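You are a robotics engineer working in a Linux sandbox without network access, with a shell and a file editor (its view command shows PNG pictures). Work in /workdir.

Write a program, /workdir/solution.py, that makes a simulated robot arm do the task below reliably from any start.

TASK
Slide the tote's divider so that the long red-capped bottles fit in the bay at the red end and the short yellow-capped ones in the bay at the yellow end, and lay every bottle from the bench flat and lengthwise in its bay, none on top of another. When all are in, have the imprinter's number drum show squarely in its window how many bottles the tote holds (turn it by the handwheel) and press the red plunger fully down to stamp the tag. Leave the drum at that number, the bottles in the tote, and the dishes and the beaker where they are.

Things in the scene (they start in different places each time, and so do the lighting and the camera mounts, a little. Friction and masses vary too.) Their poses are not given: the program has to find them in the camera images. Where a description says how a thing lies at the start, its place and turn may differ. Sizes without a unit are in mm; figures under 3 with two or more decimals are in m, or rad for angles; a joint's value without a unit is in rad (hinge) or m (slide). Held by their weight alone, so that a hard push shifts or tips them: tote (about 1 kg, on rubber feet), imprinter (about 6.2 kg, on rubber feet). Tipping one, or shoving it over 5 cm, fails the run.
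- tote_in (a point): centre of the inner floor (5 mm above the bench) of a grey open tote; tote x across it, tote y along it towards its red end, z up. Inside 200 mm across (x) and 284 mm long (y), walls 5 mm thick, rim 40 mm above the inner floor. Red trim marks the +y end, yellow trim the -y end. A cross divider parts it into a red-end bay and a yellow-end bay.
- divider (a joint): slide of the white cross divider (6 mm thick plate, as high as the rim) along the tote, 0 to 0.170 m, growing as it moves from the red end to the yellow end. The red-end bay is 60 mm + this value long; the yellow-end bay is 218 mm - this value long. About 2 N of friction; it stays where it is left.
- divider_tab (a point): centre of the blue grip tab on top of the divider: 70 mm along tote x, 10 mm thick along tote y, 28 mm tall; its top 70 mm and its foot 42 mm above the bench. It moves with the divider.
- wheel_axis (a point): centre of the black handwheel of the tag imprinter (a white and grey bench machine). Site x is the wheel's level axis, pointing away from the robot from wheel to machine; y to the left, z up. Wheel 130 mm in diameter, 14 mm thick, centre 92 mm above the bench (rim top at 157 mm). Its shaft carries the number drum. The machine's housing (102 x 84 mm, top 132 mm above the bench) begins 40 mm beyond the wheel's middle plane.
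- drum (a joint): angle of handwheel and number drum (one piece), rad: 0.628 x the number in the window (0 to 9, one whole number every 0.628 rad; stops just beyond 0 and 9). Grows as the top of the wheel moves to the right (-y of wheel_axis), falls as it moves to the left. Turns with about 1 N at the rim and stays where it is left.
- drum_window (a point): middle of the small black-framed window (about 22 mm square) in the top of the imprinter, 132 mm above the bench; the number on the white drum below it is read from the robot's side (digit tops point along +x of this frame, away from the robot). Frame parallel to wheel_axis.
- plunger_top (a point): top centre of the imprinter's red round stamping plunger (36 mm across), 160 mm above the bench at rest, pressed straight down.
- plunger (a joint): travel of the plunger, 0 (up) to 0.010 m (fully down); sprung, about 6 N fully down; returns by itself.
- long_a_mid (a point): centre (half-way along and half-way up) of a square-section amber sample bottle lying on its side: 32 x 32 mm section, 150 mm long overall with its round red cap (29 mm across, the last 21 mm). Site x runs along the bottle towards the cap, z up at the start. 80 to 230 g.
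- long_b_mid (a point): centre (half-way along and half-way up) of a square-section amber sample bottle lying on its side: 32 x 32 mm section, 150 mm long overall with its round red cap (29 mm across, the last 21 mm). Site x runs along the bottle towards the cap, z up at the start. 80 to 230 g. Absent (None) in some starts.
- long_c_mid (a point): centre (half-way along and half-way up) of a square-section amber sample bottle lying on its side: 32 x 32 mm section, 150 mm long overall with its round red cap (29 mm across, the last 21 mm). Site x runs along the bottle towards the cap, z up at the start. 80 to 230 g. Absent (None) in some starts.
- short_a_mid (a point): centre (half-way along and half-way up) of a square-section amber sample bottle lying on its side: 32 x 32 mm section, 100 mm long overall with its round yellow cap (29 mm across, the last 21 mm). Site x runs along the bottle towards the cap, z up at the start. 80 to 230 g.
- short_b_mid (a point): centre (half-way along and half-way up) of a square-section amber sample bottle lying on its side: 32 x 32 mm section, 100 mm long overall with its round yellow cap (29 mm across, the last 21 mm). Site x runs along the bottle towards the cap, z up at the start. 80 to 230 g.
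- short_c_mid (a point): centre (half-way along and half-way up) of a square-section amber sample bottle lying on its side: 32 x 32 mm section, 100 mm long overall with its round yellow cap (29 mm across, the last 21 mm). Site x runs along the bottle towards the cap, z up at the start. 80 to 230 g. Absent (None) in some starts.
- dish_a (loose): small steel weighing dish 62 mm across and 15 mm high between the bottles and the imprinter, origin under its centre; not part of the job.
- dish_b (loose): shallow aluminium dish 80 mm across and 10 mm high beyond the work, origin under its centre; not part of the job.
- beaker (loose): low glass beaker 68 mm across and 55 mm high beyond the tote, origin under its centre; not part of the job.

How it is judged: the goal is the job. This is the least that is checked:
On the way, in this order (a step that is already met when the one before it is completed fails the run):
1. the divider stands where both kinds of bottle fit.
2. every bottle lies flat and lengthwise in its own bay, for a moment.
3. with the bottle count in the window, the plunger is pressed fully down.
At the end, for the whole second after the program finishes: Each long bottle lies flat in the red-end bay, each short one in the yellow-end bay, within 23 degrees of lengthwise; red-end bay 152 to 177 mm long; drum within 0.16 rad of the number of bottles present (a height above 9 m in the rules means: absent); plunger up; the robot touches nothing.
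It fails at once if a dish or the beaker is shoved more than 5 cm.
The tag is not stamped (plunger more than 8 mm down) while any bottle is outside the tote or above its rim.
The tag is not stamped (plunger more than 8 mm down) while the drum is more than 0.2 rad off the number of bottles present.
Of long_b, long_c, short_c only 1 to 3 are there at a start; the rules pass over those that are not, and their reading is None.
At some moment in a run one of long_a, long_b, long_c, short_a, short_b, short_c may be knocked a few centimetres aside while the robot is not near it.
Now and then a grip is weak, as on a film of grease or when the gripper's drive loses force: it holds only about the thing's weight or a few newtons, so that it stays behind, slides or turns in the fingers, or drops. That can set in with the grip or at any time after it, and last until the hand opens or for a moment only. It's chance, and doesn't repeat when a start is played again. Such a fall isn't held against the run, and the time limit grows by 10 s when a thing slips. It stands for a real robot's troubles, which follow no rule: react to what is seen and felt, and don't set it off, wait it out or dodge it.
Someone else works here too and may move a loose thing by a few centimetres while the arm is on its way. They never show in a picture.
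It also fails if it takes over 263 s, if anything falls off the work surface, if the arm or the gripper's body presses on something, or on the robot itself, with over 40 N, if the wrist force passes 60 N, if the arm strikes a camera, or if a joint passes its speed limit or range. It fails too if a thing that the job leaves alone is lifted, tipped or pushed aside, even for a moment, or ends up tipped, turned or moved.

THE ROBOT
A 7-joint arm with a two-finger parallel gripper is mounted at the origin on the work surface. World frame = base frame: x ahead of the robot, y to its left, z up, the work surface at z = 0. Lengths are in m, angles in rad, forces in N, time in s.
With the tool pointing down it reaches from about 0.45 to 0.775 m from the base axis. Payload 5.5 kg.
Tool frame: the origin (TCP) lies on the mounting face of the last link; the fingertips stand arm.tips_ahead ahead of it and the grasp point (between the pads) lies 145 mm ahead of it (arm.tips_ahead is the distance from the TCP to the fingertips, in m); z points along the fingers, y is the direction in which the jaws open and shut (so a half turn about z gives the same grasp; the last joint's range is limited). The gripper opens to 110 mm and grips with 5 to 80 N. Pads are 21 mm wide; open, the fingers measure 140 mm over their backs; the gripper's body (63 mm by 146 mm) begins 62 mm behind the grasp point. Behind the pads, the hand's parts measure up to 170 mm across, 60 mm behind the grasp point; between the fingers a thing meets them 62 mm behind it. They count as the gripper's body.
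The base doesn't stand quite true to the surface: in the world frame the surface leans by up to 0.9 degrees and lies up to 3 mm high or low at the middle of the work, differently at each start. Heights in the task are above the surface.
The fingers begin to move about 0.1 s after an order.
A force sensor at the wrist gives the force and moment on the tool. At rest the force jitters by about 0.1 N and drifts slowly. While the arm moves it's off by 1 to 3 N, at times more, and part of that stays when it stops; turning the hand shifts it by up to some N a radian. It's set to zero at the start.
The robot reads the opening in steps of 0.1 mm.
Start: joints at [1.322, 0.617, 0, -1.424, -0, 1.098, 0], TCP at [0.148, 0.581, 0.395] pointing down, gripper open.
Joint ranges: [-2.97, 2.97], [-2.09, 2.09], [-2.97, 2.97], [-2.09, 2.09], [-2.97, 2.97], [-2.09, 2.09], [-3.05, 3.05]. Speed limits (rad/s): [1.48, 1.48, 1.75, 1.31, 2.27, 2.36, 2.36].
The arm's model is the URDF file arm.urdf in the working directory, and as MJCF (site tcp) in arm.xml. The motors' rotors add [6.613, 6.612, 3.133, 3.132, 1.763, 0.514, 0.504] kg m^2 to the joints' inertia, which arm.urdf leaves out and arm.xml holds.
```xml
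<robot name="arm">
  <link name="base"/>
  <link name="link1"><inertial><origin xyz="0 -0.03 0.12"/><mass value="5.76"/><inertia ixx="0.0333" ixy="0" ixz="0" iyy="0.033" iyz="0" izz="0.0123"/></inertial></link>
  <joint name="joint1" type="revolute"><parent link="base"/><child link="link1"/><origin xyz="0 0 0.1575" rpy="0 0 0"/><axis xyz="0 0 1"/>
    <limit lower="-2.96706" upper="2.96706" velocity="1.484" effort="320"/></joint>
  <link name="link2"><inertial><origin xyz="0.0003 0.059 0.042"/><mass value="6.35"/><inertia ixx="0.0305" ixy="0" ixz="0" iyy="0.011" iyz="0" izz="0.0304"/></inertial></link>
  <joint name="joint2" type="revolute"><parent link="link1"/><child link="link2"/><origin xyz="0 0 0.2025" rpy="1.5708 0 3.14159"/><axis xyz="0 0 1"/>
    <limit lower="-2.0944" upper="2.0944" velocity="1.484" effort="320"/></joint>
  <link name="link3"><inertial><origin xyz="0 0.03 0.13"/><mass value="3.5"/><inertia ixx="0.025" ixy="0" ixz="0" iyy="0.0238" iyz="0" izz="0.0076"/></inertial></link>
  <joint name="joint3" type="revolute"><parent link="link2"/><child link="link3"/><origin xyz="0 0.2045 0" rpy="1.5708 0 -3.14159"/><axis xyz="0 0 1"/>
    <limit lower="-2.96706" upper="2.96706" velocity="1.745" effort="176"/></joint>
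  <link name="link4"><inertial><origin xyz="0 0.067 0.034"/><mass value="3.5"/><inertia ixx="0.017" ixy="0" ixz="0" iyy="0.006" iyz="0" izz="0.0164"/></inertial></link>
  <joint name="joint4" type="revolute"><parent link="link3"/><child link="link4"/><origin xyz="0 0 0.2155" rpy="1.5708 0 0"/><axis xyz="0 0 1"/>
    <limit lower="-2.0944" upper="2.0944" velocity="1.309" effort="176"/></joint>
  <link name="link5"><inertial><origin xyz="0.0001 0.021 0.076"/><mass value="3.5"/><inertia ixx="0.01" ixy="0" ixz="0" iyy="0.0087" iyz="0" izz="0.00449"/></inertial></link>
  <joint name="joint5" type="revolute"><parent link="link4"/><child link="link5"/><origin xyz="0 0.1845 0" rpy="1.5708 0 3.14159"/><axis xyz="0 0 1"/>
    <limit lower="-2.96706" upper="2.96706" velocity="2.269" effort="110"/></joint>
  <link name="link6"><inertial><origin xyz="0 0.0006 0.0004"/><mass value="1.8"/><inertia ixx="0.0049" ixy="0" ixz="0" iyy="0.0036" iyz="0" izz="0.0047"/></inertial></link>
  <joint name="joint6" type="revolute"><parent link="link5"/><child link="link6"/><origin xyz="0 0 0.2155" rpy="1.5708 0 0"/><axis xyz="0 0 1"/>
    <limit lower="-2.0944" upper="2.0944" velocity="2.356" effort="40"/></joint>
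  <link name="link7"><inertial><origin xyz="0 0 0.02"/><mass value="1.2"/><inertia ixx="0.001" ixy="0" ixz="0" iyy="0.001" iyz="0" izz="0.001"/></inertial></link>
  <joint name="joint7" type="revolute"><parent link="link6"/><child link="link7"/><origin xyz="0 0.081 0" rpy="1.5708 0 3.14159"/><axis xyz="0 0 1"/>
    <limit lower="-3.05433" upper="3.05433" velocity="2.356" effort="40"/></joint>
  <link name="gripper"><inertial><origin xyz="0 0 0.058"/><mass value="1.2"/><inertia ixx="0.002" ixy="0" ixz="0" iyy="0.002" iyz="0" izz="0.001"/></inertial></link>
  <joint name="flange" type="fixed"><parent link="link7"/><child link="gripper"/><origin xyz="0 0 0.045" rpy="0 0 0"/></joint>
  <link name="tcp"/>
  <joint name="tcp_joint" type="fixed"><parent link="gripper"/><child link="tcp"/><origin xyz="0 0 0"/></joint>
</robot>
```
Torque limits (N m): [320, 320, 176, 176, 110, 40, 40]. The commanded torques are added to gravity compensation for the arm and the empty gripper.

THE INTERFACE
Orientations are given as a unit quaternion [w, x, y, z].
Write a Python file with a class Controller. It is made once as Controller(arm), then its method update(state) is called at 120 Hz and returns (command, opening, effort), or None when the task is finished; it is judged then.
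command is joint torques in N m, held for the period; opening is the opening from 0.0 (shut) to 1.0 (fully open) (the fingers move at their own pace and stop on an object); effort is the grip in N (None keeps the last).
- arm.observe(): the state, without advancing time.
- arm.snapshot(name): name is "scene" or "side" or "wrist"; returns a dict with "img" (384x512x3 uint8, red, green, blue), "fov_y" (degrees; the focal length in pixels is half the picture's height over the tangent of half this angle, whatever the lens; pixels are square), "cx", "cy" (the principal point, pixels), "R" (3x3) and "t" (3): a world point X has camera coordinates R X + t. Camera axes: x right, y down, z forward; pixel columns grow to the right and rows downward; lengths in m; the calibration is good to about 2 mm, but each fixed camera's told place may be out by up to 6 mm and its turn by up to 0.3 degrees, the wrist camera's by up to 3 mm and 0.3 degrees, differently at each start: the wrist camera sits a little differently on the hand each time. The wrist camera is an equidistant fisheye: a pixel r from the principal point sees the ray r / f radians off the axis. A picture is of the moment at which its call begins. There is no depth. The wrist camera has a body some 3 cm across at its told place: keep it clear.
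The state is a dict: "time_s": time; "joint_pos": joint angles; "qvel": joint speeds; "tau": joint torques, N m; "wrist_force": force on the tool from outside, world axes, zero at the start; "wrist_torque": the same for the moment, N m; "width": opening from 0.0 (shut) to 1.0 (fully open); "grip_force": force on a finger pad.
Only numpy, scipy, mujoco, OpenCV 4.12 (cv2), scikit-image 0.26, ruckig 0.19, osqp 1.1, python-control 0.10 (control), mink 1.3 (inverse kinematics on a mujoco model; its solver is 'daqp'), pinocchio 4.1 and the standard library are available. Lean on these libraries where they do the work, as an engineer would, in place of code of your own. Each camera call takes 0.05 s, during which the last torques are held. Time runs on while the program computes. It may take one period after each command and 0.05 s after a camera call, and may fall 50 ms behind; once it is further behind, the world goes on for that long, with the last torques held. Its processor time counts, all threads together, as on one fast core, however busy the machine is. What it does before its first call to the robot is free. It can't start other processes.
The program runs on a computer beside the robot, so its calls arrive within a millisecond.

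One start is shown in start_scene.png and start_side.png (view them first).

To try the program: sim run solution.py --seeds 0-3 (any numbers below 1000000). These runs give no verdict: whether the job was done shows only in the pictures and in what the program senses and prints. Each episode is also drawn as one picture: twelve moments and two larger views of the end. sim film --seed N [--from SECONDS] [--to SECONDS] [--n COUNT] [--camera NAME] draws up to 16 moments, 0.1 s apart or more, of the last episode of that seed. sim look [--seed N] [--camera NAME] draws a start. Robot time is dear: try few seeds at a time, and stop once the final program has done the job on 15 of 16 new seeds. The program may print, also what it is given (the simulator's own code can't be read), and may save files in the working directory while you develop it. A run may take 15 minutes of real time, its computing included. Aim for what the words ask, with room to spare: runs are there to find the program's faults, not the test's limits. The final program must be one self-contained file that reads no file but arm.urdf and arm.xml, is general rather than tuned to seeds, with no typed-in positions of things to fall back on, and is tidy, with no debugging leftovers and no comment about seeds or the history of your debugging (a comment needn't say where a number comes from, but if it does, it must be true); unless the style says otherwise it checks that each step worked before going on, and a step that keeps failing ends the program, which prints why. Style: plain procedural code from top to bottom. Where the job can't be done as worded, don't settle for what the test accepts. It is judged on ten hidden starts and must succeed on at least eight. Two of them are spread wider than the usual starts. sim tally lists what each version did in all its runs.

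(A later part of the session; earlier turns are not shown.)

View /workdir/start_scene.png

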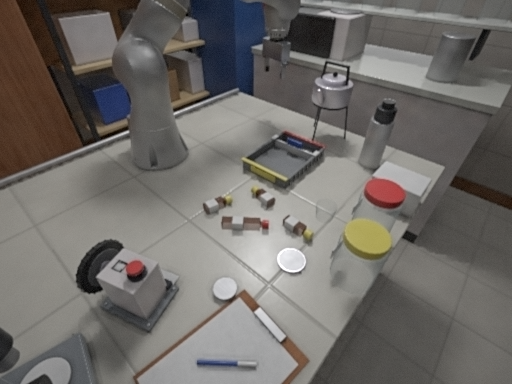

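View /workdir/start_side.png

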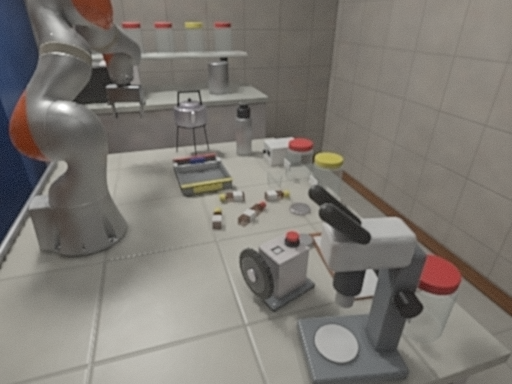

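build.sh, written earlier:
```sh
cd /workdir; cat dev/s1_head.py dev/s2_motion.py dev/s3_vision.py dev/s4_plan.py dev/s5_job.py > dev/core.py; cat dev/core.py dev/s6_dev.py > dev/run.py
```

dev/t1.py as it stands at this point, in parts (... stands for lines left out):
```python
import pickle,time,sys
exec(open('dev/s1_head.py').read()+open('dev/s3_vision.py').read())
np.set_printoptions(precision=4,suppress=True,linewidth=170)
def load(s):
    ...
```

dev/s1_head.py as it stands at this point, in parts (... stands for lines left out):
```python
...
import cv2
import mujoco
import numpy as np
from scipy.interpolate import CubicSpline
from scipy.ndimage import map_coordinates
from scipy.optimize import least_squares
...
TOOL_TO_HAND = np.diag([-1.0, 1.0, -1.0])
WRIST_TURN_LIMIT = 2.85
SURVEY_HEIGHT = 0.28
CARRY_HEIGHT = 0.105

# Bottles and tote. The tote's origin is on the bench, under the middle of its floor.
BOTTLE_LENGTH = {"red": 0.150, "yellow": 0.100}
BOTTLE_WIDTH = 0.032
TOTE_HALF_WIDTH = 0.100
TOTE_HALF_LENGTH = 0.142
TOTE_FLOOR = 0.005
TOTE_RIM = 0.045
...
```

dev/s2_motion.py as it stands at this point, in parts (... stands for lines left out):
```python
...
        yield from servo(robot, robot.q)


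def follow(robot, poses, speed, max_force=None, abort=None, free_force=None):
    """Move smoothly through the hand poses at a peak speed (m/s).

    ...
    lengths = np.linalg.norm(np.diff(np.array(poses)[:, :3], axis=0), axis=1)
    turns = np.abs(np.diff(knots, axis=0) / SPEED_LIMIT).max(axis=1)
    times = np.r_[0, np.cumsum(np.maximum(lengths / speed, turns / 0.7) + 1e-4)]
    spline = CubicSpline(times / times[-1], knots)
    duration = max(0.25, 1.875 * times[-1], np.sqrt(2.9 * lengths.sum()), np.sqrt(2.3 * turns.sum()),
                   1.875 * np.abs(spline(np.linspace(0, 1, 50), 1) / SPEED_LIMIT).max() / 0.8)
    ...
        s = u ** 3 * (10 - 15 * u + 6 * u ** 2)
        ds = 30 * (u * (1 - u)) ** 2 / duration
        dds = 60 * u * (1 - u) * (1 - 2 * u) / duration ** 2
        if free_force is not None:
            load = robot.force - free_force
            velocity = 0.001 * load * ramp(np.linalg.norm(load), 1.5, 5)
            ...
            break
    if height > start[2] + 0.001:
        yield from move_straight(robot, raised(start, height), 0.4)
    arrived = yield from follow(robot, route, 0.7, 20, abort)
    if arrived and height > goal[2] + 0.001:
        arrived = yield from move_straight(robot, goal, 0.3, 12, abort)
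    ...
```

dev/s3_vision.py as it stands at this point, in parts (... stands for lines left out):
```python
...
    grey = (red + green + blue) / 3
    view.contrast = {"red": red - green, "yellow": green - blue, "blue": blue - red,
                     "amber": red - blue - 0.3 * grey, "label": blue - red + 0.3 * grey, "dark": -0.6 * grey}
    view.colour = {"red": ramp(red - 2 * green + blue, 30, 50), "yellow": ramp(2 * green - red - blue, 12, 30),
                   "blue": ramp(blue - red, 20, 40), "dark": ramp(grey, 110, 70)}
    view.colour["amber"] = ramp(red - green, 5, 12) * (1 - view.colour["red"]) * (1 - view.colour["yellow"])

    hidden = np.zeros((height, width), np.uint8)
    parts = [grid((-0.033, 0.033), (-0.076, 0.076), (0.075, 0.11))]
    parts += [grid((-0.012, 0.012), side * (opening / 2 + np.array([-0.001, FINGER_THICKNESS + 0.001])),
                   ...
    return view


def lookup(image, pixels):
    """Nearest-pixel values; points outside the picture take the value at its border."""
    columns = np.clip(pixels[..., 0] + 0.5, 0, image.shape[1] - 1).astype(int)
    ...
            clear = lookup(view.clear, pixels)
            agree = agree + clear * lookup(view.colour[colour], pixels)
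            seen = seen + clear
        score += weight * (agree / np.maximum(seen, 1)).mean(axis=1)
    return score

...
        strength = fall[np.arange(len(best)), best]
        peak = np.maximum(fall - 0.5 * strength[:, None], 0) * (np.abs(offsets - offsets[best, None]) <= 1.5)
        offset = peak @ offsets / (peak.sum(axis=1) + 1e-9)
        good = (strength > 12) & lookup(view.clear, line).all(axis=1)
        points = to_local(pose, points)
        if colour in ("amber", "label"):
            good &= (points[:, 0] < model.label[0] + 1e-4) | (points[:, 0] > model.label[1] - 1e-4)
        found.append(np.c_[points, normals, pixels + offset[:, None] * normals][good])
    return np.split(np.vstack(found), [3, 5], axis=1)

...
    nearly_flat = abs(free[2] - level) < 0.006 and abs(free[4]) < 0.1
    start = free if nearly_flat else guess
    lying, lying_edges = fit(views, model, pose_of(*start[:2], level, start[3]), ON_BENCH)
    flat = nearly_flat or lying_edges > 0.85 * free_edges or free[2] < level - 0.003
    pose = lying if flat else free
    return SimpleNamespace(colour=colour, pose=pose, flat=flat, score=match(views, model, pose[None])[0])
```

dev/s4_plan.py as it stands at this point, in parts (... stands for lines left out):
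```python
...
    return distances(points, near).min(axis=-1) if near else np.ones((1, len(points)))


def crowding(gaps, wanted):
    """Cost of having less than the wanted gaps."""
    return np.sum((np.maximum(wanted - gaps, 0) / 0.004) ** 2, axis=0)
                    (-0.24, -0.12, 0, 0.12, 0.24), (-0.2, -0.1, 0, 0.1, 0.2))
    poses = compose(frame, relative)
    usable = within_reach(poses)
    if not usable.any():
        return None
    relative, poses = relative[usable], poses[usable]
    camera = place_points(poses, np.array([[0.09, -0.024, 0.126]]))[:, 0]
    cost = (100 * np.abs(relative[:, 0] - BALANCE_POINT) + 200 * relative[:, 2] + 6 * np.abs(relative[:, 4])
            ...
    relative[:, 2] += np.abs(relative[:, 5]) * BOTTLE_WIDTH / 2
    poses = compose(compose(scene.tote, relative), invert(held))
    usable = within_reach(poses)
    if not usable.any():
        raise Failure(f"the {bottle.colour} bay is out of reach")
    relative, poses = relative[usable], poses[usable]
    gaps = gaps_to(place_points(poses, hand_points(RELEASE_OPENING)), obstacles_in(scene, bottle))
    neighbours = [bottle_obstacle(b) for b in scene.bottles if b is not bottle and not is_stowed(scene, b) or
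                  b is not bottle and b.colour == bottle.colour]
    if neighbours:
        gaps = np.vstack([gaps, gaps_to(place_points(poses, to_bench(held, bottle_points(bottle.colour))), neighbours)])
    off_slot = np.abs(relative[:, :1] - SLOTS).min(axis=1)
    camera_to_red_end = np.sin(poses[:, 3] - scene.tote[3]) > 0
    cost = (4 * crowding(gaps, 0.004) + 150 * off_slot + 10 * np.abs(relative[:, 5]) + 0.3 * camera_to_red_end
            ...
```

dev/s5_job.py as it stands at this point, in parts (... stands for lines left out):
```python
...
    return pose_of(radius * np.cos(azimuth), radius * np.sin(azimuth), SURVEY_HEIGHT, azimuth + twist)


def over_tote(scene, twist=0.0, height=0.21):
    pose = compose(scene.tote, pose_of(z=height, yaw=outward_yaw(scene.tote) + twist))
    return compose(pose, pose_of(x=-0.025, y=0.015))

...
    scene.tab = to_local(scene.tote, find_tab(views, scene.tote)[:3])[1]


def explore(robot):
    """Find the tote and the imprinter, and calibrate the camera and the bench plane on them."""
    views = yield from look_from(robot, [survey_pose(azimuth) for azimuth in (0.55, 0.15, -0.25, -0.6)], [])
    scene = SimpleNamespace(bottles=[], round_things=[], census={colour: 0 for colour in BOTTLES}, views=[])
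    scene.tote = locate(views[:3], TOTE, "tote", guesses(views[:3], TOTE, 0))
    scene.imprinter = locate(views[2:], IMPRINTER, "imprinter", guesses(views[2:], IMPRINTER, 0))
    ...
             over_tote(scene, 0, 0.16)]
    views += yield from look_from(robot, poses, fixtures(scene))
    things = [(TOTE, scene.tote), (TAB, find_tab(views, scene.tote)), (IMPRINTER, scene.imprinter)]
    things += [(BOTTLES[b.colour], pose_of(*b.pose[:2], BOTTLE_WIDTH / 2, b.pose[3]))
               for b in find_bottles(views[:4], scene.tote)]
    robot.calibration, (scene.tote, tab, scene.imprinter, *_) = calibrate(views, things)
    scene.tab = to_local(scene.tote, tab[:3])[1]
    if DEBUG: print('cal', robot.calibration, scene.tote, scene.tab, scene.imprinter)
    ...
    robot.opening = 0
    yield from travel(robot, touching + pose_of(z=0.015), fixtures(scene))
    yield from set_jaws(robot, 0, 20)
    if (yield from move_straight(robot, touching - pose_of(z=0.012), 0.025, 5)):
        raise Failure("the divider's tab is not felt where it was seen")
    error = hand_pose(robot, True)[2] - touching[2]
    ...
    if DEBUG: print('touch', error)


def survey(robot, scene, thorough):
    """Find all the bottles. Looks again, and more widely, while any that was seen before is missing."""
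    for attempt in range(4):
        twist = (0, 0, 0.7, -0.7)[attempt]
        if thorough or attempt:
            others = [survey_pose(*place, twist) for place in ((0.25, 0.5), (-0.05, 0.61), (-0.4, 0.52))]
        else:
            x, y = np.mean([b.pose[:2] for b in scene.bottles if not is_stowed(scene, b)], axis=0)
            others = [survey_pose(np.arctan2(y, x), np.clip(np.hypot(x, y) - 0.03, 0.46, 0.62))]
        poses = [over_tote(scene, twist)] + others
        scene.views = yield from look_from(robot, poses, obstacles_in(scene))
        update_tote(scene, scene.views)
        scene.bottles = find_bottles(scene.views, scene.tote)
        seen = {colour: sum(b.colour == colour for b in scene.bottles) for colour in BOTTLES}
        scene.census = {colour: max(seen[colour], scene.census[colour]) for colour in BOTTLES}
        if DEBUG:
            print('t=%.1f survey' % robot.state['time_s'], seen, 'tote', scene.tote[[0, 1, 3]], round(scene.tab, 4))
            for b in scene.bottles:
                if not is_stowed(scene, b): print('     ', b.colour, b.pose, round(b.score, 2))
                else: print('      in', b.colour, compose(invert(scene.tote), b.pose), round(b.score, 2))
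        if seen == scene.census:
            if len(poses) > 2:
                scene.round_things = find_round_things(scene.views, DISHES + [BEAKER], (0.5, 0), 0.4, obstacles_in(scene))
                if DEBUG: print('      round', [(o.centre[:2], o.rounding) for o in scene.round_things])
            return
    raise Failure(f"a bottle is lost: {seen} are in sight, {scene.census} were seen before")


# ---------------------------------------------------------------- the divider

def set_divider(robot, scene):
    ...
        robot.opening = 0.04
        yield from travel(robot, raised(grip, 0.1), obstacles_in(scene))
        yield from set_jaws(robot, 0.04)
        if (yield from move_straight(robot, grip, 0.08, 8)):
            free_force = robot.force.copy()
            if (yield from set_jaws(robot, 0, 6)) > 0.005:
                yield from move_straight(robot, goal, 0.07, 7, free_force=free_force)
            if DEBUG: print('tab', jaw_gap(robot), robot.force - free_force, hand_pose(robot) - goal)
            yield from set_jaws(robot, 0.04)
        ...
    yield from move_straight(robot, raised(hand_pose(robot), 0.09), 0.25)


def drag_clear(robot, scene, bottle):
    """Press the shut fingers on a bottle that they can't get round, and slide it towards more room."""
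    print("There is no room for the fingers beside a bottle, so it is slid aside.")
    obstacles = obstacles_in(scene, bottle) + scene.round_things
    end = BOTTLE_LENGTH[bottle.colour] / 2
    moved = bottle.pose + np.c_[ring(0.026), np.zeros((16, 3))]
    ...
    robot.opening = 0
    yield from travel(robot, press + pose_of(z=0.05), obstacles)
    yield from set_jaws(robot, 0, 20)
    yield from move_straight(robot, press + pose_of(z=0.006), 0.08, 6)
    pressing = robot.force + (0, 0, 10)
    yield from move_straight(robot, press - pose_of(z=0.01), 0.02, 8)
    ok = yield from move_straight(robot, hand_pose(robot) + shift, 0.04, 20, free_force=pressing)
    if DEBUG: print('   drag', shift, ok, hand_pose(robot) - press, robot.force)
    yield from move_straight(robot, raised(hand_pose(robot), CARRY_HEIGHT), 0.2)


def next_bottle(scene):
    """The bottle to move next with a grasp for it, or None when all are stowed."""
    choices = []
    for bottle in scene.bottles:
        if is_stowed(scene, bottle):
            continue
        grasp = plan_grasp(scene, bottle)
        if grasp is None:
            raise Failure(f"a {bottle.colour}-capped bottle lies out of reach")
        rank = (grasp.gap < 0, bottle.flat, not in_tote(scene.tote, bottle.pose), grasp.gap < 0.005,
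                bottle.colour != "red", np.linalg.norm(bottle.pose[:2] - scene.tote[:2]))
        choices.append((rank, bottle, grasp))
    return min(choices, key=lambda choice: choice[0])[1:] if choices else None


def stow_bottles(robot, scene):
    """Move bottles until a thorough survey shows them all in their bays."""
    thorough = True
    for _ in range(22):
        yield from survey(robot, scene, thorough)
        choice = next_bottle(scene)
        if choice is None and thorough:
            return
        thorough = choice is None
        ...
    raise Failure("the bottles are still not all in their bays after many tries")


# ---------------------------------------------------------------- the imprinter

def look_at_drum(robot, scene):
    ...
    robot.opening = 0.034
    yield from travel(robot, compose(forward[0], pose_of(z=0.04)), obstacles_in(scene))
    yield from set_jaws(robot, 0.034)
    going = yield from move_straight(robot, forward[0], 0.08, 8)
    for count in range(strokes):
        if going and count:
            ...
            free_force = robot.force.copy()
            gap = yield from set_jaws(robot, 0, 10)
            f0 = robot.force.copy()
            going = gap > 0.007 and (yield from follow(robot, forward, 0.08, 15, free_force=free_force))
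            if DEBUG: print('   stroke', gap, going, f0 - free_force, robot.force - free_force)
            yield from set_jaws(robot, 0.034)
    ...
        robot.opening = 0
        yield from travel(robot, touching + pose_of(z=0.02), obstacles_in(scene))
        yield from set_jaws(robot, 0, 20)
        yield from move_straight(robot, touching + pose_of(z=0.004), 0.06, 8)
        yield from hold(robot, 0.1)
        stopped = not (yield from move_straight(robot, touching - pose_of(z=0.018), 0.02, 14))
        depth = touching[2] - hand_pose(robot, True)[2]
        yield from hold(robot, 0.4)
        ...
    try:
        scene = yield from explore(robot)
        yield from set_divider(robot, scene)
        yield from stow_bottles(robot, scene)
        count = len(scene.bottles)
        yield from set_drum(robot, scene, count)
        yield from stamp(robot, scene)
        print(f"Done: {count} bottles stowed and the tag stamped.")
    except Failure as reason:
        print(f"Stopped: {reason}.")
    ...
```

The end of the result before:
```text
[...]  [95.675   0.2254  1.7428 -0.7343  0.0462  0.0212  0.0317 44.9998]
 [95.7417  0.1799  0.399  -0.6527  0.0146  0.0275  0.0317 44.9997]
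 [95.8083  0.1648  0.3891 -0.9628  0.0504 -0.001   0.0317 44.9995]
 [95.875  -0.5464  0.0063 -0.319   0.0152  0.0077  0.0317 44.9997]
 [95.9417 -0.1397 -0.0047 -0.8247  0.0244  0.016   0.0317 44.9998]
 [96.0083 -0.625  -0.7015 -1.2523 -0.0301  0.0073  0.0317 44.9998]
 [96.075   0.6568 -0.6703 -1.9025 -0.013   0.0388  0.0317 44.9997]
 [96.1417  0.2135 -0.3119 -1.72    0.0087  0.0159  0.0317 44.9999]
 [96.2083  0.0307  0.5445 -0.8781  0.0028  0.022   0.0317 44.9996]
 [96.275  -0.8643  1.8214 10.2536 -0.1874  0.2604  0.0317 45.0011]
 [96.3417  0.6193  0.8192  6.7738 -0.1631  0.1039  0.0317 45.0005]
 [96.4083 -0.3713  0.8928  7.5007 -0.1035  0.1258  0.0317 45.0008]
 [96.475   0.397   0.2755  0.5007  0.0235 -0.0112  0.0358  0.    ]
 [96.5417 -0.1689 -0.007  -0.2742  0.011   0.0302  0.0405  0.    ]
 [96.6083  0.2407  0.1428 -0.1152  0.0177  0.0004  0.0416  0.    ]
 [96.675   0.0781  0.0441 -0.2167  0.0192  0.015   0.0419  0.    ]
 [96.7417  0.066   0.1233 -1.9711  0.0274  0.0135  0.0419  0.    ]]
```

```bash
cd /workdir; python - <<'E'
exec(open('dev/ed.py').read())
s=open('dev/s1_head.py').read()
s=sub(s,"from scipy.interpolate","import ruckig\nfrom scipy.interpolate")
s=sub(s,"CARRY_HEIGHT = 0.105","CARRY_HEIGHT = 0.11")
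s=sub(s,"BOTTLE_WIDTH = 0.032\n","BOTTLE_WIDTH = 0.032\nFEWEST = {\"red\": 1, \"yellow\": 2}\n")
open('dev/s1_head.py','w').write(s)

s=open('dev/s2_motion.py').read()
s=between(s,"    spline = CubicSpline","        if free_force is not None",'''    spline = CubicSpline(times, knots)
    peak = np.abs(spline(np.linspace(0, times[-1], 50), 1) / SPEED_LIMIT).max()
    timing = time_scaling(times[-1], 0.75 / max(peak, 0.75))
    resting_force, give = robot.force.copy(), np.zeros(7)
    for t in np.arange(PERIOD, timing.duration + PERIOD, PERIOD):
        (s,), (ds,), (dds,) = timing.at_time(min(t, timing.duration))
''')
s=sub(s,"def follow(",'''def time_scaling(distance, top_speed):
    """A jerk-limited run from rest to rest along one coordinate."""
    request, trajectory = ruckig.InputParameter(1), ruckig.Trajectory(1)
    request.current_position, request.target_position = [0.0], [distance]
    request.max_velocity, request.max_acceleration, request.max_jerk = [top_speed], [2.5], [14.0]
    ruckig.Ruckig(1).calculate(request, trajectory)
    return trajectory


def follow(''')
s=sub(s,"follow(robot, route, 0.7, 20, abort)","follow(robot, route, 0.5, 20, abort)")
open('dev/s2_motion.py','w').write(s)

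s=open('dev/s3_vision.py').read()
s=between(s,'''    view.colour = {''','''    hidden = np.zeros''','''    view.colour = {"red": ramp(red - green - 1.5 * (green - blue), 26, 42), "blue": ramp(blue - red, 20, 40),
                   "yellow": ramp(green - blue - 0.6 * (red - green), 10, 20), "dark": ramp(grey, 110, 70)}
    view.colour["amber"] = (ramp((red - green) / (grey + 15), 0.04, 0.08)
                            * (1 - view.colour["red"]) * (1 - view.colour["yellow"]))

''')
s=between(s,"    hidden = np.zeros","def lookup",'''    view.clear = np.zeros((height, width), np.uint8)
    view.clear[5:-5, 5:-5] = 1
    parts = [grid((-0.033, 0.033), (-0.076, 0.076), (0.075, 0.11))]
    parts += [grid((-0.012, 0.012), side * (opening / 2 + np.array([-0.001, FINGER_THICKNESS + 0.001])),
                   (-FINGER_TIP, 0.076)) for side in (-1, 1)]
    mask_out(view, hand, parts, 2)
    return view


def mask_out(view, pose, solids, margin):
    """Leave out the pixels of these convex solids, and a margin round them."""
    for corners in solids:
        rim = np.round(project(view, outline(view, to_bench(pose, corners), 0.01)[0])).astype(np.int32)
        cv2.fillPoly(view.clear, [rim], 0)
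        cv2.polylines(view.clear, [rim], True, 0, 2 * margin)


def mask_tote(views, tote, tab):
    """Leave out the tote's rim and divider, whose colours and edges would be taken for a bottle's."""
    solids = [grid((-0.1, 0.1), (tab - 0.003, tab + 0.003), [TOTE_RIM]),
              grid((-0.035, 0.035), (tab - 0.005, tab + 0.005), (TOTE_RIM, TAB_TOP))]
    for side in (-1, 1):
        solids.append(grid((side * 0.1, side * 0.108), (-0.15, 0.15), [TOTE_RIM]))
        solids.append(grid((-0.108, 0.108), (side * 0.1395, side * 0.1533), (TOTE_RIM, 0.048)))
    for view in views:
        mask_out(view, tote, solids, 1)


''')
s=sub(s,"lying_edges > 0.85 * free_edges","lying_edges > 0.8 * free_edges")
s=sub(s,"lookup(view.clear, line).all(axis=1)","lookup(view.clear, pixels + offset[:, None] * normals).astype(bool) & lookup(view.clear, pixels).astype(bool)")
s=sub(s,'''        good = (strength > 12) & lookup(view.clear, pixels + offset[:, None] * normals).astype(bool) & lookup(view.clear, pixels).astype(bool)
''','''        edge = pixels + offset[:, None] * normals
        good = (strength > 12) & (lookup(view.clear, pixels) > 0) & (lookup(view.clear, edge) > 0)
''')
s=sub(s,"np.c_[points, normals, pixels + offset[:, None] * normals]","np.c_[points, normals, edge]")
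# probes that no view shows do not count against a pose, as long as some of their group is seen
s=sub(s,"score += weight * (agree / np.maximum(seen, 1)).mean(axis=1)","score += weight * (agree / np.maximum(seen, 1)).sum(axis=1) / np.maximum((seen > 0).sum(axis=1), 0.7 * len(points))")
open('dev/s3_vision.py','w').write(s)

s=open('dev/s4_plan.py').read()
s=between(s,"    neighbours = [","    off_slot =",'''    neighbours = [bottle_obstacle(b) for b in scene.bottles if b is not bottle]
    gaps = np.vstack([gaps, gaps_to(place_points(poses, to_bench(held, bottle_points(bottle.colour))), neighbours)])
''')
s=sub(s,'''def crowding(''','''def lifted_clear(pose, obstacles):
    """The pose, lifted as far as the open hand needs to be clear of the obstacles."""
    poses = pose + grid([0], [0], np.arange(0, 0.1, 0.01), [0], [0], [0])
    clear = gaps_to(place_points(poses, hand_points(MAX_OPENING)), obstacles).min(axis=0) > 0.015
    return poses[np.argmax(clear)] if clear.any() else poses[-1]


def crowding(''')
s+='''def next_bottle(scene):
    """The bottle to move next and a grasp for it, or None when all are stowed."""
    choices = []
    for bottle in scene.bottles:
        if not is_stowed(scene, bottle):
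            grasp = plan_grasp(scene, bottle)
            # Those that have room go first, and of these the ones that lie on or in the way of others.
            rank = (grasp.gap < 0, bottle.flat, not in_tote(scene.tote, bottle.pose), grasp.gap < 0.005,
                    bottle.colour != "red", np.linalg.norm(bottle.pose[:2] - scene.tote[:2]))
            choices.append((rank, bottle, grasp))
    if not choices:
        return None
    _, bottle, grasp = min(choices, key=lambda choice: choice[0])
    laid = [b for b in scene.bottles if b.colour == bottle.colour and is_stowed(scene, b)]
    if laid and plan_place(scene, bottle, pose_of()).gap < 0:
        # A bottle that fell into its bay takes up the room of two, so it is laid properly first.
        bottle = max(laid, key=lambda b: np.abs(to_local(scene.tote, axis_points(b))[:, :1] - SLOTS).max(axis=0).min() * -1)
        grasp = plan_grasp(scene, bottle)
    return bottle, grasp


'''
s=sub(s,".max(axis=0).min() * -1)",".max(axis=0).min())")
s=sub(s,'''    if not usable.any():
        return None
''','''    if not usable.any():
        raise Failure(f"a {bottle.colour}-capped bottle lies out of reach")
''')
open('dev/s4_plan.py','w').write(s)

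s=open('dev/s5_job.py').read()
s=sub(s,"def over_tote(scene, twist=0.0, height=0.21):","def over_tote(scene, twist=0.0, height=0.21, along=0.0):")
s=sub(s,"pose_of(z=height, yaw=outward_yaw(scene.tote) + twist)","pose_of(0, along, height, outward_yaw(scene.tote) + twist)")
s=sub(s,"census={colour: 0 for colour in BOTTLES}","census=dict(FEWEST)")
s=sub(s,'''    things += [(BOTTLES[b.colour], pose_of(*b.pose[:2], BOTTLE_WIDTH / 2, b.pose[3]))
               for b in find_bottles(views[:4], scene.tote)]
''','''    bottles = find_bottles(views[:4], scene.tote)
    take_census(scene, bottles)
    things += [(BOTTLES[b.colour], pose_of(*b.pose[:2], BOTTLE_WIDTH / 2, b.pose[3])) for b in bottles]
''')
s=sub(s,"def explore(",'''def take_census(scene, bottles):
    """Keep the most bottles of each colour that were seen at once. Returns whether all are seen now."""
    seen = {colour: sum(b.colour == colour for b in bottles) for colour in BOTTLES}
    scene.census = {colour: min(max(seen[colour], scene.census[colour]), len(SLOTS)) for colour in BOTTLES}
    return seen == scene.census


def explore(''')
s=between(s,"def survey(robot","# ---------------------------------------------------------------- the divider",'''def survey(robot, scene, thorough):
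    """Find all the bottles. Looks again, and more widely, while any that was seen before is missing."""
    for twist in (0, 0, 0.7, -0.7):
        poses = [over_tote(scene, twist, along=along) for along in (0.06, -0.07)]
        left = [b.pose[:2] for b in scene.bottles if not in_tote(scene.tote, b.pose)]
        if thorough:
            poses += [survey_pose(*place, twist) for place in ((0.2, 0.49), (-0.05, 0.61), (-0.42, 0.52))]
        elif left:
            x, y = np.mean(left, axis=0)
            poses.append(survey_pose(np.arctan2(y, x), np.clip(np.hypot(x, y) - 0.03, 0.46, 0.62)))
        scene.views = yield from look_from(robot, poses, obstacles_in(scene))
        update_tote(scene, scene.views)
        mask_tote(scene.views, scene.tote, scene.tab)
        scene.bottles = find_bottles(scene.views, scene.tote)
        if thorough:
            scene.round_things = find_round_things(scene.views, DISHES + [BEAKER], (0.5, 0), 0.4, obstacles_in(scene))
        if DEBUG:
            print('t=%.1f survey' % robot.state['time_s'], thorough, len(scene.bottles), 'tote', scene.tote[[0, 1, 3]], round(scene.tab, 4))
            for b in scene.bottles:
                if not is_stowed(scene, b): print('     ' if b.flat and not in_tote(scene.tote, b.pose) else '  !!', b.colour, b.pose, compose(invert(scene.tote), b.pose)[[0, 1, 3]], round(b.score, 2))
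                else: print('      in', b.colour, compose(invert(scene.tote), b.pose), round(b.score, 2))
        if take_census(scene, scene.bottles):
            return
        thorough = True
    raise Failure(f"{len(scene.bottles)} bottles are in sight where there should be {sum(scene.census.values())}")


''')
s=between(s,"def pick(","def drag_clear",'''def look_closely(robot, scene, target, yaw):
    """Refine the target's pose from just above it. Returns False if it, or a neighbour, has been moved."""
    obstacles = obstacles_in(scene)
    hover = lifted_clear(pose_of(*target.pose[:2], target.pose[2] + 0.11, yaw), obstacles)
    view, = yield from look_from(robot, [hover], obstacles)
    mask_tote([view], scene.tote, scene.tab)
    scene.round_things += find_round_things([view], DISHES, target.pose, 0.16, obstacles)
    if target.flat and not in_tote(scene.tote, target.pose):
        target.pose, _ = fit([view], BOTTLES[target.colour], target.pose, ON_BENCH, (10, 5, 2.5))
    else:
        again = fit_bottle([view] + scene.views, target.colour, target.pose, scene.tote)
        target.pose, target.flat = again.pose, again.flat
    for bottle in scene.bottles:
        near = np.linalg.norm(bottle.pose[:3] - target.pose[:3]) < 0.15 and not in_tote(scene.tote, bottle.pose)
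        if bottle is target or near and lookup(view.clear, project(view, axis_points(bottle))).all():
            if DEBUG: print('   close', bottle is target, match([view], BOTTLES[bottle.colour], bottle.pose[None]), bottle.score)
            if match([view], BOTTLES[bottle.colour], bottle.pose[None])[0] < 0.65 * bottle.score:
                return False
    return True


def pick(robot, scene, bottle, grasp):
    """Grip the bottle and lift it. Returns its pose in the hand, or None if it did not come along."""
    if DEBUG: print('t=%.1f pick' % robot.state['time_s'], bottle.colour, bottle.pose, 'rel', compose(invert(bottle.pose * (1, 1, 1, 1, 1, 0)), grasp.pose), grasp.opening, round(grasp.gap, 4), round(grasp.cost, 1), len(scene.round_things))
    robot.opening = grasp.opening
    above = compose(grasp.pose, pose_of(z=0.06))
    if not (yield from travel(robot, above, obstacles_in(scene))):
        raise Failure("the hand ran into something on its way to a bottle")
    yield from set_jaws(robot, grasp.opening)
    yield from move_straight(robot, grasp.pose, 0.05, 6)
    deep_enough = hand_pose(robot)[2] < grasp.pose[2] + 0.006
    gripped = deep_enough and abs((yield from set_jaws(robot, 0, 45)) - BOTTLE_WIDTH) < 0.004
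    if DEBUG: print('   grip', deep_enough, gripped, jaw_gap(robot), robot.state['grip_force'], robot.force)
    # The pads centre the bottle and square it up.
    held = compose(invert(hand_pose(robot)), bottle.pose) * (1, 0, 1, 1, 1, 0)
    held[3] = np.pi * round(held[3] / np.pi)
    if not gripped:
        yield from set_jaws(robot, grasp.opening)
    yield from move_straight(robot, raised(above, CARRY_HEIGHT), 0.12, 30)
    return held if gripped and is_holding(robot) else None


def is_holding(robot):
    return jaw_gap(robot) > BOTTLE_WIDTH - 0.006


def has_turned(robot, colour, held):
    """Look whether the bottle has pivoted or slid between the pads, away from where it was gripped."""
    view = yield from look(robot)
    expected = compose(hand_pose(robot), held)
    errors = edge_errors(view, expected, find_edges(view, BOTTLES[colour], expected, 10))
    if DEBUG: print('   t=%.1f in hand' % robot.state['time_s'], len(errors), np.sum(np.abs(errors) < 4), np.round(np.percentile(np.abs(errors), [50, 75]), 1) if len(errors) else 0, round(robot.state['grip_force'], 1))
    return np.sum(np.abs(errors) < 4) < max(8, 0.55 * len(errors))


def place(robot, scene, bottle, held):
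    """Carry the gripped bottle to its bay and set it down. Returns False if it fell on the way."""
    def dropped():
        return not is_holding(robot)

    spot = plan_place(scene, bottle, held).pose
    load = to_bench(held, bottle_points(bottle.colour))
    # A bottle that hangs askew needs more height, whether that is seen or felt as a bump.
    heights = [0.17] if (yield from has_turned(robot, bottle.colour, held)) else [CARRY_HEIGHT, 0.17]
    for height in heights:
        if height > CARRY_HEIGHT:
            yield from move_straight(robot, raised(hand_pose(robot), height), 0.15)
        if (yield from travel(robot, raised(spot, height), obstacles_in(scene, bottle), load, dropped)) or dropped():
            break
    else:
        raise Failure("the hand ran into something on its way to the tote")
    if not dropped():
        robot.effort = 25
        free_torque = np.array(robot.state["wrist_torque"])
        yield from move_straight(robot, spot + pose_of(z=0.007), 0.06, 6, dropped)
        if hand_pose(robot)[2] < spot[2] + 0.0075:
            yield from move_straight(robot, spot - pose_of(z=0.004), 0.02, 4, dropped)
        elif not dropped():
            yield from lay_over(robot, spot, bottle.colour, robot.state["wrist_torque"] - free_torque)
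        if DEBUG: print('t=%.1f place' % robot.state['time_s'], compose(invert(scene.tote), hand_pose(robot)), 'dz', round(hand_pose(robot)[2] - spot[2], 4), robot.force)
    delivered = is_holding(robot)
    yield from set_jaws(robot, RELEASE_OPENING)
    yield from move_straight(robot, raised(hand_pose(robot), CARRY_HEIGHT), 0.15)
    return delivered


def lay_over(robot, spot, colour, contact_torque):
    """Finish setting down a bottle that touched early, with one end low: swing it level about that end."""
    height, arm = hand_pose(robot)[2] - spot[2], BOTTLE_LENGTH[colour] / 2
    tilt = np.arcsin(min(1, height / (arm - BOTTLE_WIDTH / 2)))
    along, across, _ = attitude(spot).T
    low_end = -np.copysign(1, contact_torque @ across) * along
    if DEBUG: print('   lay over', height, tilt, contact_torque @ across)
    poses = [spot + pose_of(*(arm - 0.005) * (1 - np.cos(angle)) * low_end) + pose_of(z=height * np.sin(angle) / np.sin(tilt))
             for angle in np.linspace(tilt, 0, 8)]
    yield from move_straight(robot, hand_pose(robot) + pose_of(z=0.006), 0.05)
    yield from move_straight(robot, poses[0] + pose_of(z=0.006), 0.05, 6)
    yield from move_straight(robot, poses[0], 0.03, 6)
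    yield from set_jaws(robot, 0, 5)
    yield from follow(robot, poses, 0.05, 12, lambda: not is_holding(robot))


''')
s=between(s,"def next_bottle","# ---------------------------------------------------------------- the imprinter",'''def move_bottle(robot, scene, bottle, grasp):
    """One try at getting a bottle into its bay. Returns whether all went as planned."""
    was_stowed = is_stowed(scene, bottle)
    if not (yield from look_closely(robot, scene, bottle, grasp.pose[3])):
        print("A bottle is no longer where it was seen.")
        return False
    if is_stowed(scene, bottle) and not was_stowed:
        return False
    grasp = plan_grasp(scene, bottle)
    if grasp.gap < 0:
        print("There is no room for the fingers beside a bottle, so it is slid aside.")
        yield from drag_clear(robot, scene, bottle)
        return False
    held = yield from pick(robot, scene, bottle, grasp)
    if held is None or not (yield from place(robot, scene, bottle, held)):
        print("The fingers did not get or keep hold of a bottle.")
        return False
    scene.bottles.remove(bottle)
    return True


def stow_bottles(robot, scene, thorough):
    """Move bottles until a survey shows them all in their bays."""
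    for _ in range(20):
        yield from survey(robot, scene, thorough)
        choice = next_bottle(scene)
        if choice is None:
            return
        # The whole bench is searched after a mishap, and when no bottle is known to be left on it.
        went_well = yield from move_bottle(robot, scene, *choice)
        thorough = not went_well or all(is_stowed(scene, b) for b in scene.bottles)
    raise Failure("the bottles are still not all in their bays after many tries")


''')
s=sub(s,"    scene.bottles.remove(bottle)\n","    scene.bottles = [b for b in scene.bottles if b is not bottle]\n")
s=sub(s,'''    print("There is no room for the fingers beside a bottle, so it is slid aside.")
    obstacles''','    obstacles')
s=sub(s,'''        yield from stow_bottles(robot, scene)
        count = len(scene.bottles)
        yield from set_drum(robot, scene, count)
        yield from stamp(robot, scene)
        print(f"Done: {count} bottles stowed and the tag stamped.")''','''        yield from stow_bottles(robot, scene, thorough=True)
        yield from set_drum(robot, scene, len(scene.bottles))
        # Setting the drum takes a while, so the tote and the count are checked once more.
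        yield from stow_bottles(robot, scene, thorough=False)
        yield from set_drum(robot, scene, len(scene.bottles))
        yield from stamp(robot, scene)
        yield from stow_bottles(robot, scene, thorough=False)
        print(f"Done: {len(scene.bottles)} bottles stowed and the tag stamped.")''')
s=sub(s,"0.025, 5)):","0.015, 5)):")
s=sub(s,"move_straight(robot, grip, 0.08, 8)","move_straight(robot, grip, 0.05, 8)")
s=sub(s,"goal, 0.07, 7,","goal, 0.05, 7,")
s=sub(s,"forward[0], 0.08, 8)","forward[0], 0.05, 8)")
s=sub(s,"forward, 0.08, 15,","forward, 0.05, 15,")
s=sub(s,"pose_of(z=0.004), 0.06, 8)","pose_of(z=0.004), 0.04, 8)")
s=sub(s,"pose_of(z=0.018), 0.02, 14)","pose_of(z=0.018), 0.015, 14)")
s=sub(s,"pose_of(z=0.006), 0.08, 6)","pose_of(z=0.006), 0.05, 6)")
s=sub(s,"pose_of(z=0.01), 0.02, 8)","pose_of(z=0.01), 0.015, 8)")
open('dev/s5_job.py','w').write(s)
E
cat > dev/s7_fault.py <<'E'


# development only: let go of bottles on the way, or let them pivot, to exercise the recovery
_C2 = Controller
_place = place
FAULT = dict(at=None, n=0, until=0)
def place(robot, scene, bottle, held):
    rng = FAULT['rng']
    if FAULT['n'] < 3 and rng.random() < 0.6:
        FAULT['n'] += 1; FAULT['at'] = (scene.tote.copy(), rng.uniform(0.02, 0.17), plan_place(scene, bottle, held).pose)
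    r = yield from _place(robot, scene, bottle, held)
    FAULT['at'] = None
    return r
class Controller(_C2):
    def __init__(self, arm):
        super().__init__(arm); FAULT['rng'] = np.random.default_rng(int(self.key))
    def update(self, st):
        out = super().update(st)
        if out and FAULT['at'] is not None and np.linalg.norm(hand_pose(self.robot)[:2] - FAULT['at'][2][:2]) < FAULT['at'][1]:
            FAULT['at'] = None; FAULT['until'] = st['time_s'] + 0.13; print('FAULT drop at %.1f' % st['time_s'])
        if out and st['time_s'] < FAULT['until']: out = (out[0], 0.4, out[2])
        return out
E
echo 'cat dev/run.py dev/s7_fault.py > dev/fault.py' >> dev/build.sh
cat > dev/show.sh <<'E'
grep -v "^          \|rejected\|grip True True\|stroke.*True\|drawn\|^    cal\|^    tab\|close False" dev/out.txt | cut -c1-190
E
sh dev/build.sh; sim run dev/fault.py --seeds 9,15,16,17 > dev/out.txt; sh dev/show.sh
```

```text
seed 9: ran (231.83 s, 9.57 s of it while the program computed)
  peaks (forces smoothed over 0.04 s; joint_speed as a share of its limit): {'wrist_N': 20.72, 'joint_speed': 0.72}; upsets: ['long_a was moved 22 mm at 33.6 s', 'short_c knocked at 37.9 s']
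  printed:
    key 430428
    touch -0.0010500757606342337
    t=31.6 survey True 6 tote [ 0.4895  0.2684 -0.1965] -0.0251
       close True [0.9294] 0.9222382704416912
    t=34.2 pick red [ 0.6261  0.1121  0.016   4.1945 -0.      0.    ] rel [-0.011   0.      0.002   3.1416  0.      0.    ] 0.052 0.0167 1.2 2
       t=38.8 in hand 31 25 [1.7 3.1] 44.8
    FAULT drop at 40.0
    The fingers did not get or keep hold of a bottle.
    t=47.1 survey True 6 tote [ 0.4895  0.2684 -0.1964] -0.0253
      !! red [ 0.5004  0.321   0.021   2.3923  0.     -0.    ] [0.0005 0.0537 2.5887] 0.94
       close True [0.9833] 0.941611667474111
    t=50.0 pick red [ 0.5004  0.321   0.021   2.3935  0.     -0.    ] rel [-0.011   0.      0.002  -3.1416  0.      0.    ] 0.052 0.013 1.3 2
    FAULT drop at 54.4
       t=54.5 in hand 23 17 [2.6 6. ] 0.0
    The fingers did not get or keep hold of a bottle.
    t=61.3 survey True 6 tote [ 0.4895  0.2684 -0.1964] -0.0252
      !! red [0.5327 0.357  0.021  2.4603 0.     0.    ] [0.0251 0.0954 2.6566] 0.86
       close True [0.9804] 0.8593736222634712
    t=64.4 pick red [0.5326 0.3568 0.021  2.4646 0.     0.    ] rel [-0.011   0.      0.002  -3.1416  0.      0.    ] 0.052 0.0088 1.3 2
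       t=68.9 in hand 23 22 [1.4 1.7] 45.0
    t=72.9 place [-0.058   0.0489  0.0229 -1.5708 -0.      0.    ] dz -0.0001 [-0.5948  0.1967 -0.7652]
    t=78.7 survey False 6 tote [ 0.4894  0.2683 -0.1962] -0.0251
       close True [1.] 0.9464785593251388
    t=80.4 pick red [ 0.458   0.0436  0.016   5.6158 -0.     -0.    ] rel [-0.011  0.     0.002  0.     0.    -0.   ] 0.052 0.0273 1.2 2
       t=84.9 in hand 32 32 [0.9 1.6] 45.0
    t=88.8 place [ 0.058   0.071   0.0286 -1.5708 -0.     -0.    ] dz 0.0056 [-1.1572  0.2668  1.732 ]
    t=94.6 survey False 6 tote [ 0.4894  0.2683 -0.1965] -0.025
       close True [0.7833] 0.8843263983726503
    t=96.7 pick red [ 0.4185 -0.0922  0.016   4.2706  0.      0.    ] rel [-0.011   0.      0.002   3.1416  0.      0.    ] 0.052 0.0253 1.3 2
       t=101.2 in hand 36 36 [1.3 1.5] 45.0
    t=106.6 place [-0.      0.049   0.0239 -1.5708  0.      0.    ] dz 0.0009 [-1.0317  0.1919 -1.6767]
    t=112.5 survey False 6 tote [ 0.4894  0.2683 -0.1963] -0.025
       close True [0.9807] 0.9159536808729173
    t=114.1 pick yellow [ 0.5768 -0.0768  0.016   0.0183 -0.     -0.    ] rel [ 0.001  0.     0.002  0.     0.    -0.   ] 0.052 0.046 1.0 2
       t=118.6 in hand 11 10 [0.2 0.9] 44.9
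    t=123.3 place [-0.058  -0.086   0.0235 -1.5708  0.     -0.    ] dz 0.0005 [-0.7389  0.4127 -0.6036]
    t=129.2 survey False 6 tote [ 0.4894  0.2683 -0.1965] -0.025
       close True [0.9959] 0.9999999602635702
    t=131.0 pick yellow [ 0.4903 -0.1785  0.016   1.6882  0.      0.    ] rel [ 0.001  -0.      0.002  -3.1416  0.      0.    ] 0.052 0.046 1.3 2
       t=135.5 in hand 19 19 [0.6 1.5] 45.0
    FAULT drop at 136.3
    The fingers did not get or keep hold of a bottle.
    t=143.6 survey True 6 tote [ 0.4895  0.2684 -0.1962] -0.0248
      !! yellow [0.5263 0.1721 0.021  1.0966 0.     0.    ] [ 0.0548 -0.0872  1.2928] 0.93
       close True [1.] 0.9250040932868918
    t=146.2 pick yellow [ 0.5263  0.1719  0.021   1.1005  0.     -0.    ] rel [-0.012  0.     0.002 -0.     0.    -0.   ] 0.052 0.006 1.8 2
       t=150.7 in hand 25 25 [1.  1.6] 45.0
    t=155.7 place [ 0.058  -0.0729  0.0231 -1.5708  0.     -0.    ] dz 0.0001 [-0.8267  0.1927 -0.7012]
    t=161.6 survey False 6 tote [ 0.4895  0.2682 -0.1961] -0.0243
       close True [0.9658] 0.9884172029172381
    t=163.6 pick yellow [ 0.6397 -0.1866  0.016   4.2226  0.      0.    ] rel [ 0.001  -0.      0.002  -3.1416  0.      0.    ] 0.052 0.1038 1.3 2
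       t=168.1 in hand 25 25 [1.3 1.3] 45.0
    t=173.5 place [-0.     -0.0837  0.0237 -1.5708  0.     -0.    ] dz 0.0007 [-0.623   0.1557 -0.5584]
    t=181.4 survey True 6 tote [ 0.4895  0.2684 -0.196 ] -0.0247
       drum 2.97 0.93 0.88
       stroke 0.01391076923076923 False [-1.0486  0.4556  0.9016] [-11.6593   6.0384 -14.2499]
       drum 5.23 0.97 0.96
       drum 9.0 0.94 0.92
       drum 6.05 0.95 0.87
    t=218.0 survey False 6 tote [ 0.4895  0.2682 -0.1961] -0.0244
       drum 6.05 0.95 0.87
    t=224.9 stamp True 0.010930220881287117 [-1.2629  1.9485 13.9352]
    t=229.8 survey False 6 tote [ 0.4894  0.2682 -0.1963] -0.0244
    Done: 6 bottles stowed and the tag stamped.
seed 15: ran (137.83 s, 5.26 s of it while the program computed)
  peaks (forces smoothed over 0.04 s; joint_speed as a share of its limit): {'wrist_N': 15.2, 'joint_speed': 0.73}; upsets: ['short_a knocked at 32.9 s']
  printed:
    key 427541
    touch -0.0013947883231321262
    t=32.4 survey True 4 tote [ 0.5752  0.3153 -0.1813] -0.0245
       close True [0.983] 0.8904446257123102
    t=34.5 pick red [ 0.6652 -0.0509  0.016   0.8397 -0.     -0.    ] rel [-0.011 -0.     0.002  0.     0.     0.   ] 0.052 0.0384 1.2 3
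       t=39.0 in hand 41 41 [0.9 1.2] 45.0
    t=44.3 place [-0.058   0.0712  0.0239 -1.5708 -0.      0.    ] dz 0.0009 [-0.2939 -0.3057 -0.4976]
    t=50.2 survey False 4 tote [ 0.5753  0.3152 -0.1815] -0.0244
       close True [0.8948] 0.9489229718844095
    t=52.1 pick red [ 0.3872 -0.2089  0.016   1.4171 -0.      0.    ] rel [-0.011  -0.      0.002  -3.1416  0.      0.    ] 0.052 0.0879 1.3 3
       t=56.6 in hand 32 32 [1.2 1.3] 45.0
    FAULT drop at 58.3
    t=58.7 place [ 0.058   0.0493  0.11   -1.5708  0.      0.    ] dz 0.087 [-0.0216 -0.9766  0.292 ]
    The fingers did not get or keep hold of a bottle.
    t=65.9 survey True 4 tote [ 0.5753  0.3153 -0.1815] -0.0245
       close True [0.9838] 0.963941828047003
    t=67.9 pick yellow [0.5027 0.0032 0.016  3.609  0.     0.    ] rel [0.001  0.     0.002  3.1416 0.     0.    ] 0.052 0.0087 1.1 2
       t=72.4 in hand 22 22 [0.7 1.5] 45.0
    FAULT drop at 74.1
    The fingers did not get or keep hold of a bottle.
    t=81.6 survey True 4 tote [ 0.5753  0.3153 -0.1814] -0.0243
       close True [0.9822] 0.9488443732261658
    t=83.8 pick yellow [ 0.5758 -0.0082  0.016   0.9386 -0.     -0.    ] rel [ 0.001 -0.     0.002 -0.     0.     0.   ] 0.052 1.0 1.2 2
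       t=88.2 in hand 12 12 [0.5 0.6] 45.0
    FAULT drop at 90.2
    The fingers did not get or keep hold of a bottle.
    t=97.7 survey True 4 tote [ 0.5753  0.3153 -0.1817] -0.0243
       drum 6.91 0.94 0.8
       drum 4.1 0.95 0.71
       drum 4.0 0.95 0.72
    t=123.9 survey False 4 tote [ 0.5754  0.3151 -0.1815] -0.0242
       drum 4.0 0.95 0.72
    t=130.9 stamp True 0.01227382265314611 [-0.0389  1.8094 15.3383]
    t=135.9 survey False 4 tote [ 0.5754  0.3152 -0.1815] -0.0243
    Done: 4 bottles stowed and the tag stamped.
seed 16: ran (143.35 s, 6.86 s of it while the program computed)
  peaks (forces smoothed over 0.04 s; joint_speed as a share of its limit): {'wrist_N': 15.21, 'joint_speed': 0.7}; upsets: ['long_a was moved 20 mm at 8.3 s']
  printed:
    key 435874
    touch -0.0011346243743914908
    t=30.7 survey True 5 tote [0.5182 0.1497 0.0784] -0.0245
       close True [1.] 0.9999999602635702
    t=33.2 pick red [ 0.7143  0.0732  0.016   1.7355 -0.      0.    ] rel [-0.011   0.      0.002   3.1416  0.     -0.    ] 0.052 0.03 1.4 1
       t=37.7 in hand 36 36 [1.  1.3] 45.0
    FAULT drop at 38.8
    The fingers did not get or keep hold of a bottle.
    t=45.9 survey True 5 tote [0.5181 0.1497 0.0784] -0.0245
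       close True [1.] 0.9619771838188171
    t=48.1 pick red [ 0.4882 -0.1394  0.016   1.8971 -0.      0.    ] rel [-0.011   0.      0.002   3.1416  0.      0.    ] 0.052 0.014 1.2 1
       t=52.6 in hand 36 36 [0.9 1.2] 45.0
    FAULT drop at 53.7
    t=54.1 place [ 0.058   0.0492  0.11   -1.5708  0.     -0.    ] dz 0.087 [-0.2963  1.0354  0.0425]
    The fingers did not get or keep hold of a bottle.
    t=60.9 survey True 5 tote [0.5181 0.1497 0.0785] -0.0245
       close True [1.] 0.9999999602635702
    t=63.1 pick yellow [ 0.5829 -0.1356  0.016   3.9944  0.      0.    ] rel [0.001  0.     0.002  3.1416 0.     0.    ] 0.052 0.046 1.3 2
       t=67.6 in hand 24 24 [0.8 1.7] 45.0
    t=72.4 place [-0.058  -0.0838  0.0237 -1.5708  0.     -0.    ] dz 0.0007 [ 0.2113  0.9682 -0.6772]
    t=78.0 survey False 5 tote [0.5181 0.1497 0.0787] -0.0244
       close True [1.] 0.9999999602635702
    t=80.1 pick yellow [ 0.584  -0.2709  0.016   4.4049  0.     -0.    ] rel [0.001 0.    0.002 0.    0.    0.   ] 0.052 0.0117 1.4 3
       t=84.6 in hand 28 27 [0.5 1. ] 45.0
    FAULT drop at 85.4
    The fingers did not get or keep hold of a bottle.
    t=92.4 survey True 5 tote [0.5182 0.1497 0.0783] -0.0242
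       close True [1.] 0.8944733639558157
    t=94.5 pick yellow [ 0.3868 -0.2072  0.016   2.5253  0.      0.    ] rel [ 0.014  -0.      0.002   3.1416  0.      0.    ] 0.052 0.0021 6.4 1
       t=100.1 in hand 27 27 [0.9 1.3] 45.0
    t=104.3 place [-0.004  -0.0706  0.0239 -1.5708  0.     -0.    ] dz 0.0009 [-0.3498  0.9342 -0.5948]
    t=111.9 survey True 5 tote [0.5181 0.1497 0.0786] -0.0241
       drum 7.94 0.91 0.87
       drum 5.04 0.93 0.85
    t=130.9 survey False 5 tote [0.5182 0.1497 0.0787] -0.024
       drum 5.04 0.91 0.83
    t=137.2 stamp True 0.011212257196884567 [-2.5847  1.2391 15.3325]
    t=141.5 survey False 5 tote [0.5182 0.1497 0.0787] -0.024
    Done: 5 bottles stowed and the tag stamped.
seed 17: ran (179.81 s, 9.71 s of it while the program computed)
  peaks (forces smoothed over 0.04 s; joint_speed as a share of its limit): {'wrist_N': 15.09, 'joint_speed': 0.71}; upsets: ['short_a knocked at 38.8 s']
  printed:
    key 416288
    touch -0.0021101446445599414
    t=32.6 survey True 6 tote [0.6266 0.2768 0.1027] -0.0242
       close True [1.] 0.9840101576070689
    t=35.5 pick red [0.427  0.0418 0.016  4.4534 0.     0.    ] rel [-0.011   0.      0.002   3.1416  0.      0.    ] 0.052 0.0212 1.3 3
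       t=40.0 in hand 36 36 [0.9 1.3] 45.0
    t=45.1 place [-0.058   0.0494  0.0242 -1.5708 -0.      0.    ] dz 0.0012 [ 0.4299 -0.1066 -0.9652]
    t=50.9 survey False 6 tote [0.6267 0.2767 0.1032] -0.0239
       close True [1.] 0.9264236887296041
    t=52.9 pick red [ 0.5224 -0.1158  0.016   3.8999  0.      0.    ] rel [-0.011  -0.      0.002   3.1416  0.      0.    ] 0.052 0.046 1.2 3
       t=57.4 in hand 33 33 [0.8 1.5] 45.0
    FAULT drop at 59.4
    The fingers did not get or keep hold of a bottle.
    t=66.9 survey True 6 tote [0.6267 0.2768 0.1028] -0.0243
       close True [1.] 0.9999999602635702
    t=69.5 pick red [ 0.6473 -0.1582  0.016   0.9964 -0.     -0.    ] rel [-0.011  0.     0.002  0.     0.    -0.   ] 0.052 0.063 1.3 3
       t=74.0 in hand 43 43 [0.7 1.2] 45.0
    FAULT drop at 76.2
    The fingers did not get or keep hold of a bottle.
    t=83.7 survey True 6 tote [0.6267 0.2768 0.1027] -0.0241
       close True [1.] 0.9746797972669204
    t=86.3 pick yellow [ 0.5434  0.0344  0.016   5.693  -0.     -0.    ] rel [ 0.001 -0.     0.002 -0.     0.    -0.   ] 0.052 0.03 1.2 3
       t=90.8 in hand 17 16 [0.6 2.1] 45.0
    FAULT drop at 91.5
    The fingers did not get or keep hold of a bottle.
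    t=99.0 survey True 6 tote [0.6267 0.2768 0.1027] -0.0241
       close True [1.] 0.9845513105392457
    t=101.7 pick yellow [ 0.678  -0.0115  0.016   0.9024 -0.     -0.    ] rel [ 0.001  0.     0.002  0.     0.    -0.   ] 0.052 0.051 1.2 3
       t=106.2 in hand 23 19 [1.5 2. ] 44.9
    t=111.0 place [ 0.058  -0.0855  0.0239 -1.5708 -0.      0.    ] dz 0.0009 [ 0.3914 -0.2201 -0.5301]
    t=117.1 survey False 6 tote [0.6268 0.2766 0.1032] -0.0238
       close True [1.] 0.9542831288029751
    t=118.6 pick yellow [ 0.3872 -0.2703  0.016   6.0617 -0.     -0.    ] rel [-0.012  0.     0.013 -0.     0.    -0.1  ] 0.052 0.0049 5.6 3
       t=123.1 in hand 24 24 [0.9 1.1] 19.9
    t=127.0 place [ 0.004  -0.0724  0.0397 -1.5708 -0.      0.    ] dz 0.0057 [0.3837 0.2586 3.0225]
    t=135.0 survey True 6 tote [0.6267 0.2768 0.1026] -0.0242
       drum 8.76 0.98 0.98
       drum 9.0 0.97 0.9
       drum 6.09 0.96 0.89
       drum 5.99 0.96 0.89
    t=166.6 survey False 6 tote [0.6267 0.2767 0.103 ] -0.0237
       drum 5.99 0.95 0.89
    t=173.2 stamp True 0.012042186626405549 [-0.689   1.9401 15.1701]
    t=177.8 survey False 6 tote [0.6267 0.2767 0.103 ] -0.0238
    Done: 6 bottles stowed and the tag stamped.
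4 run
```

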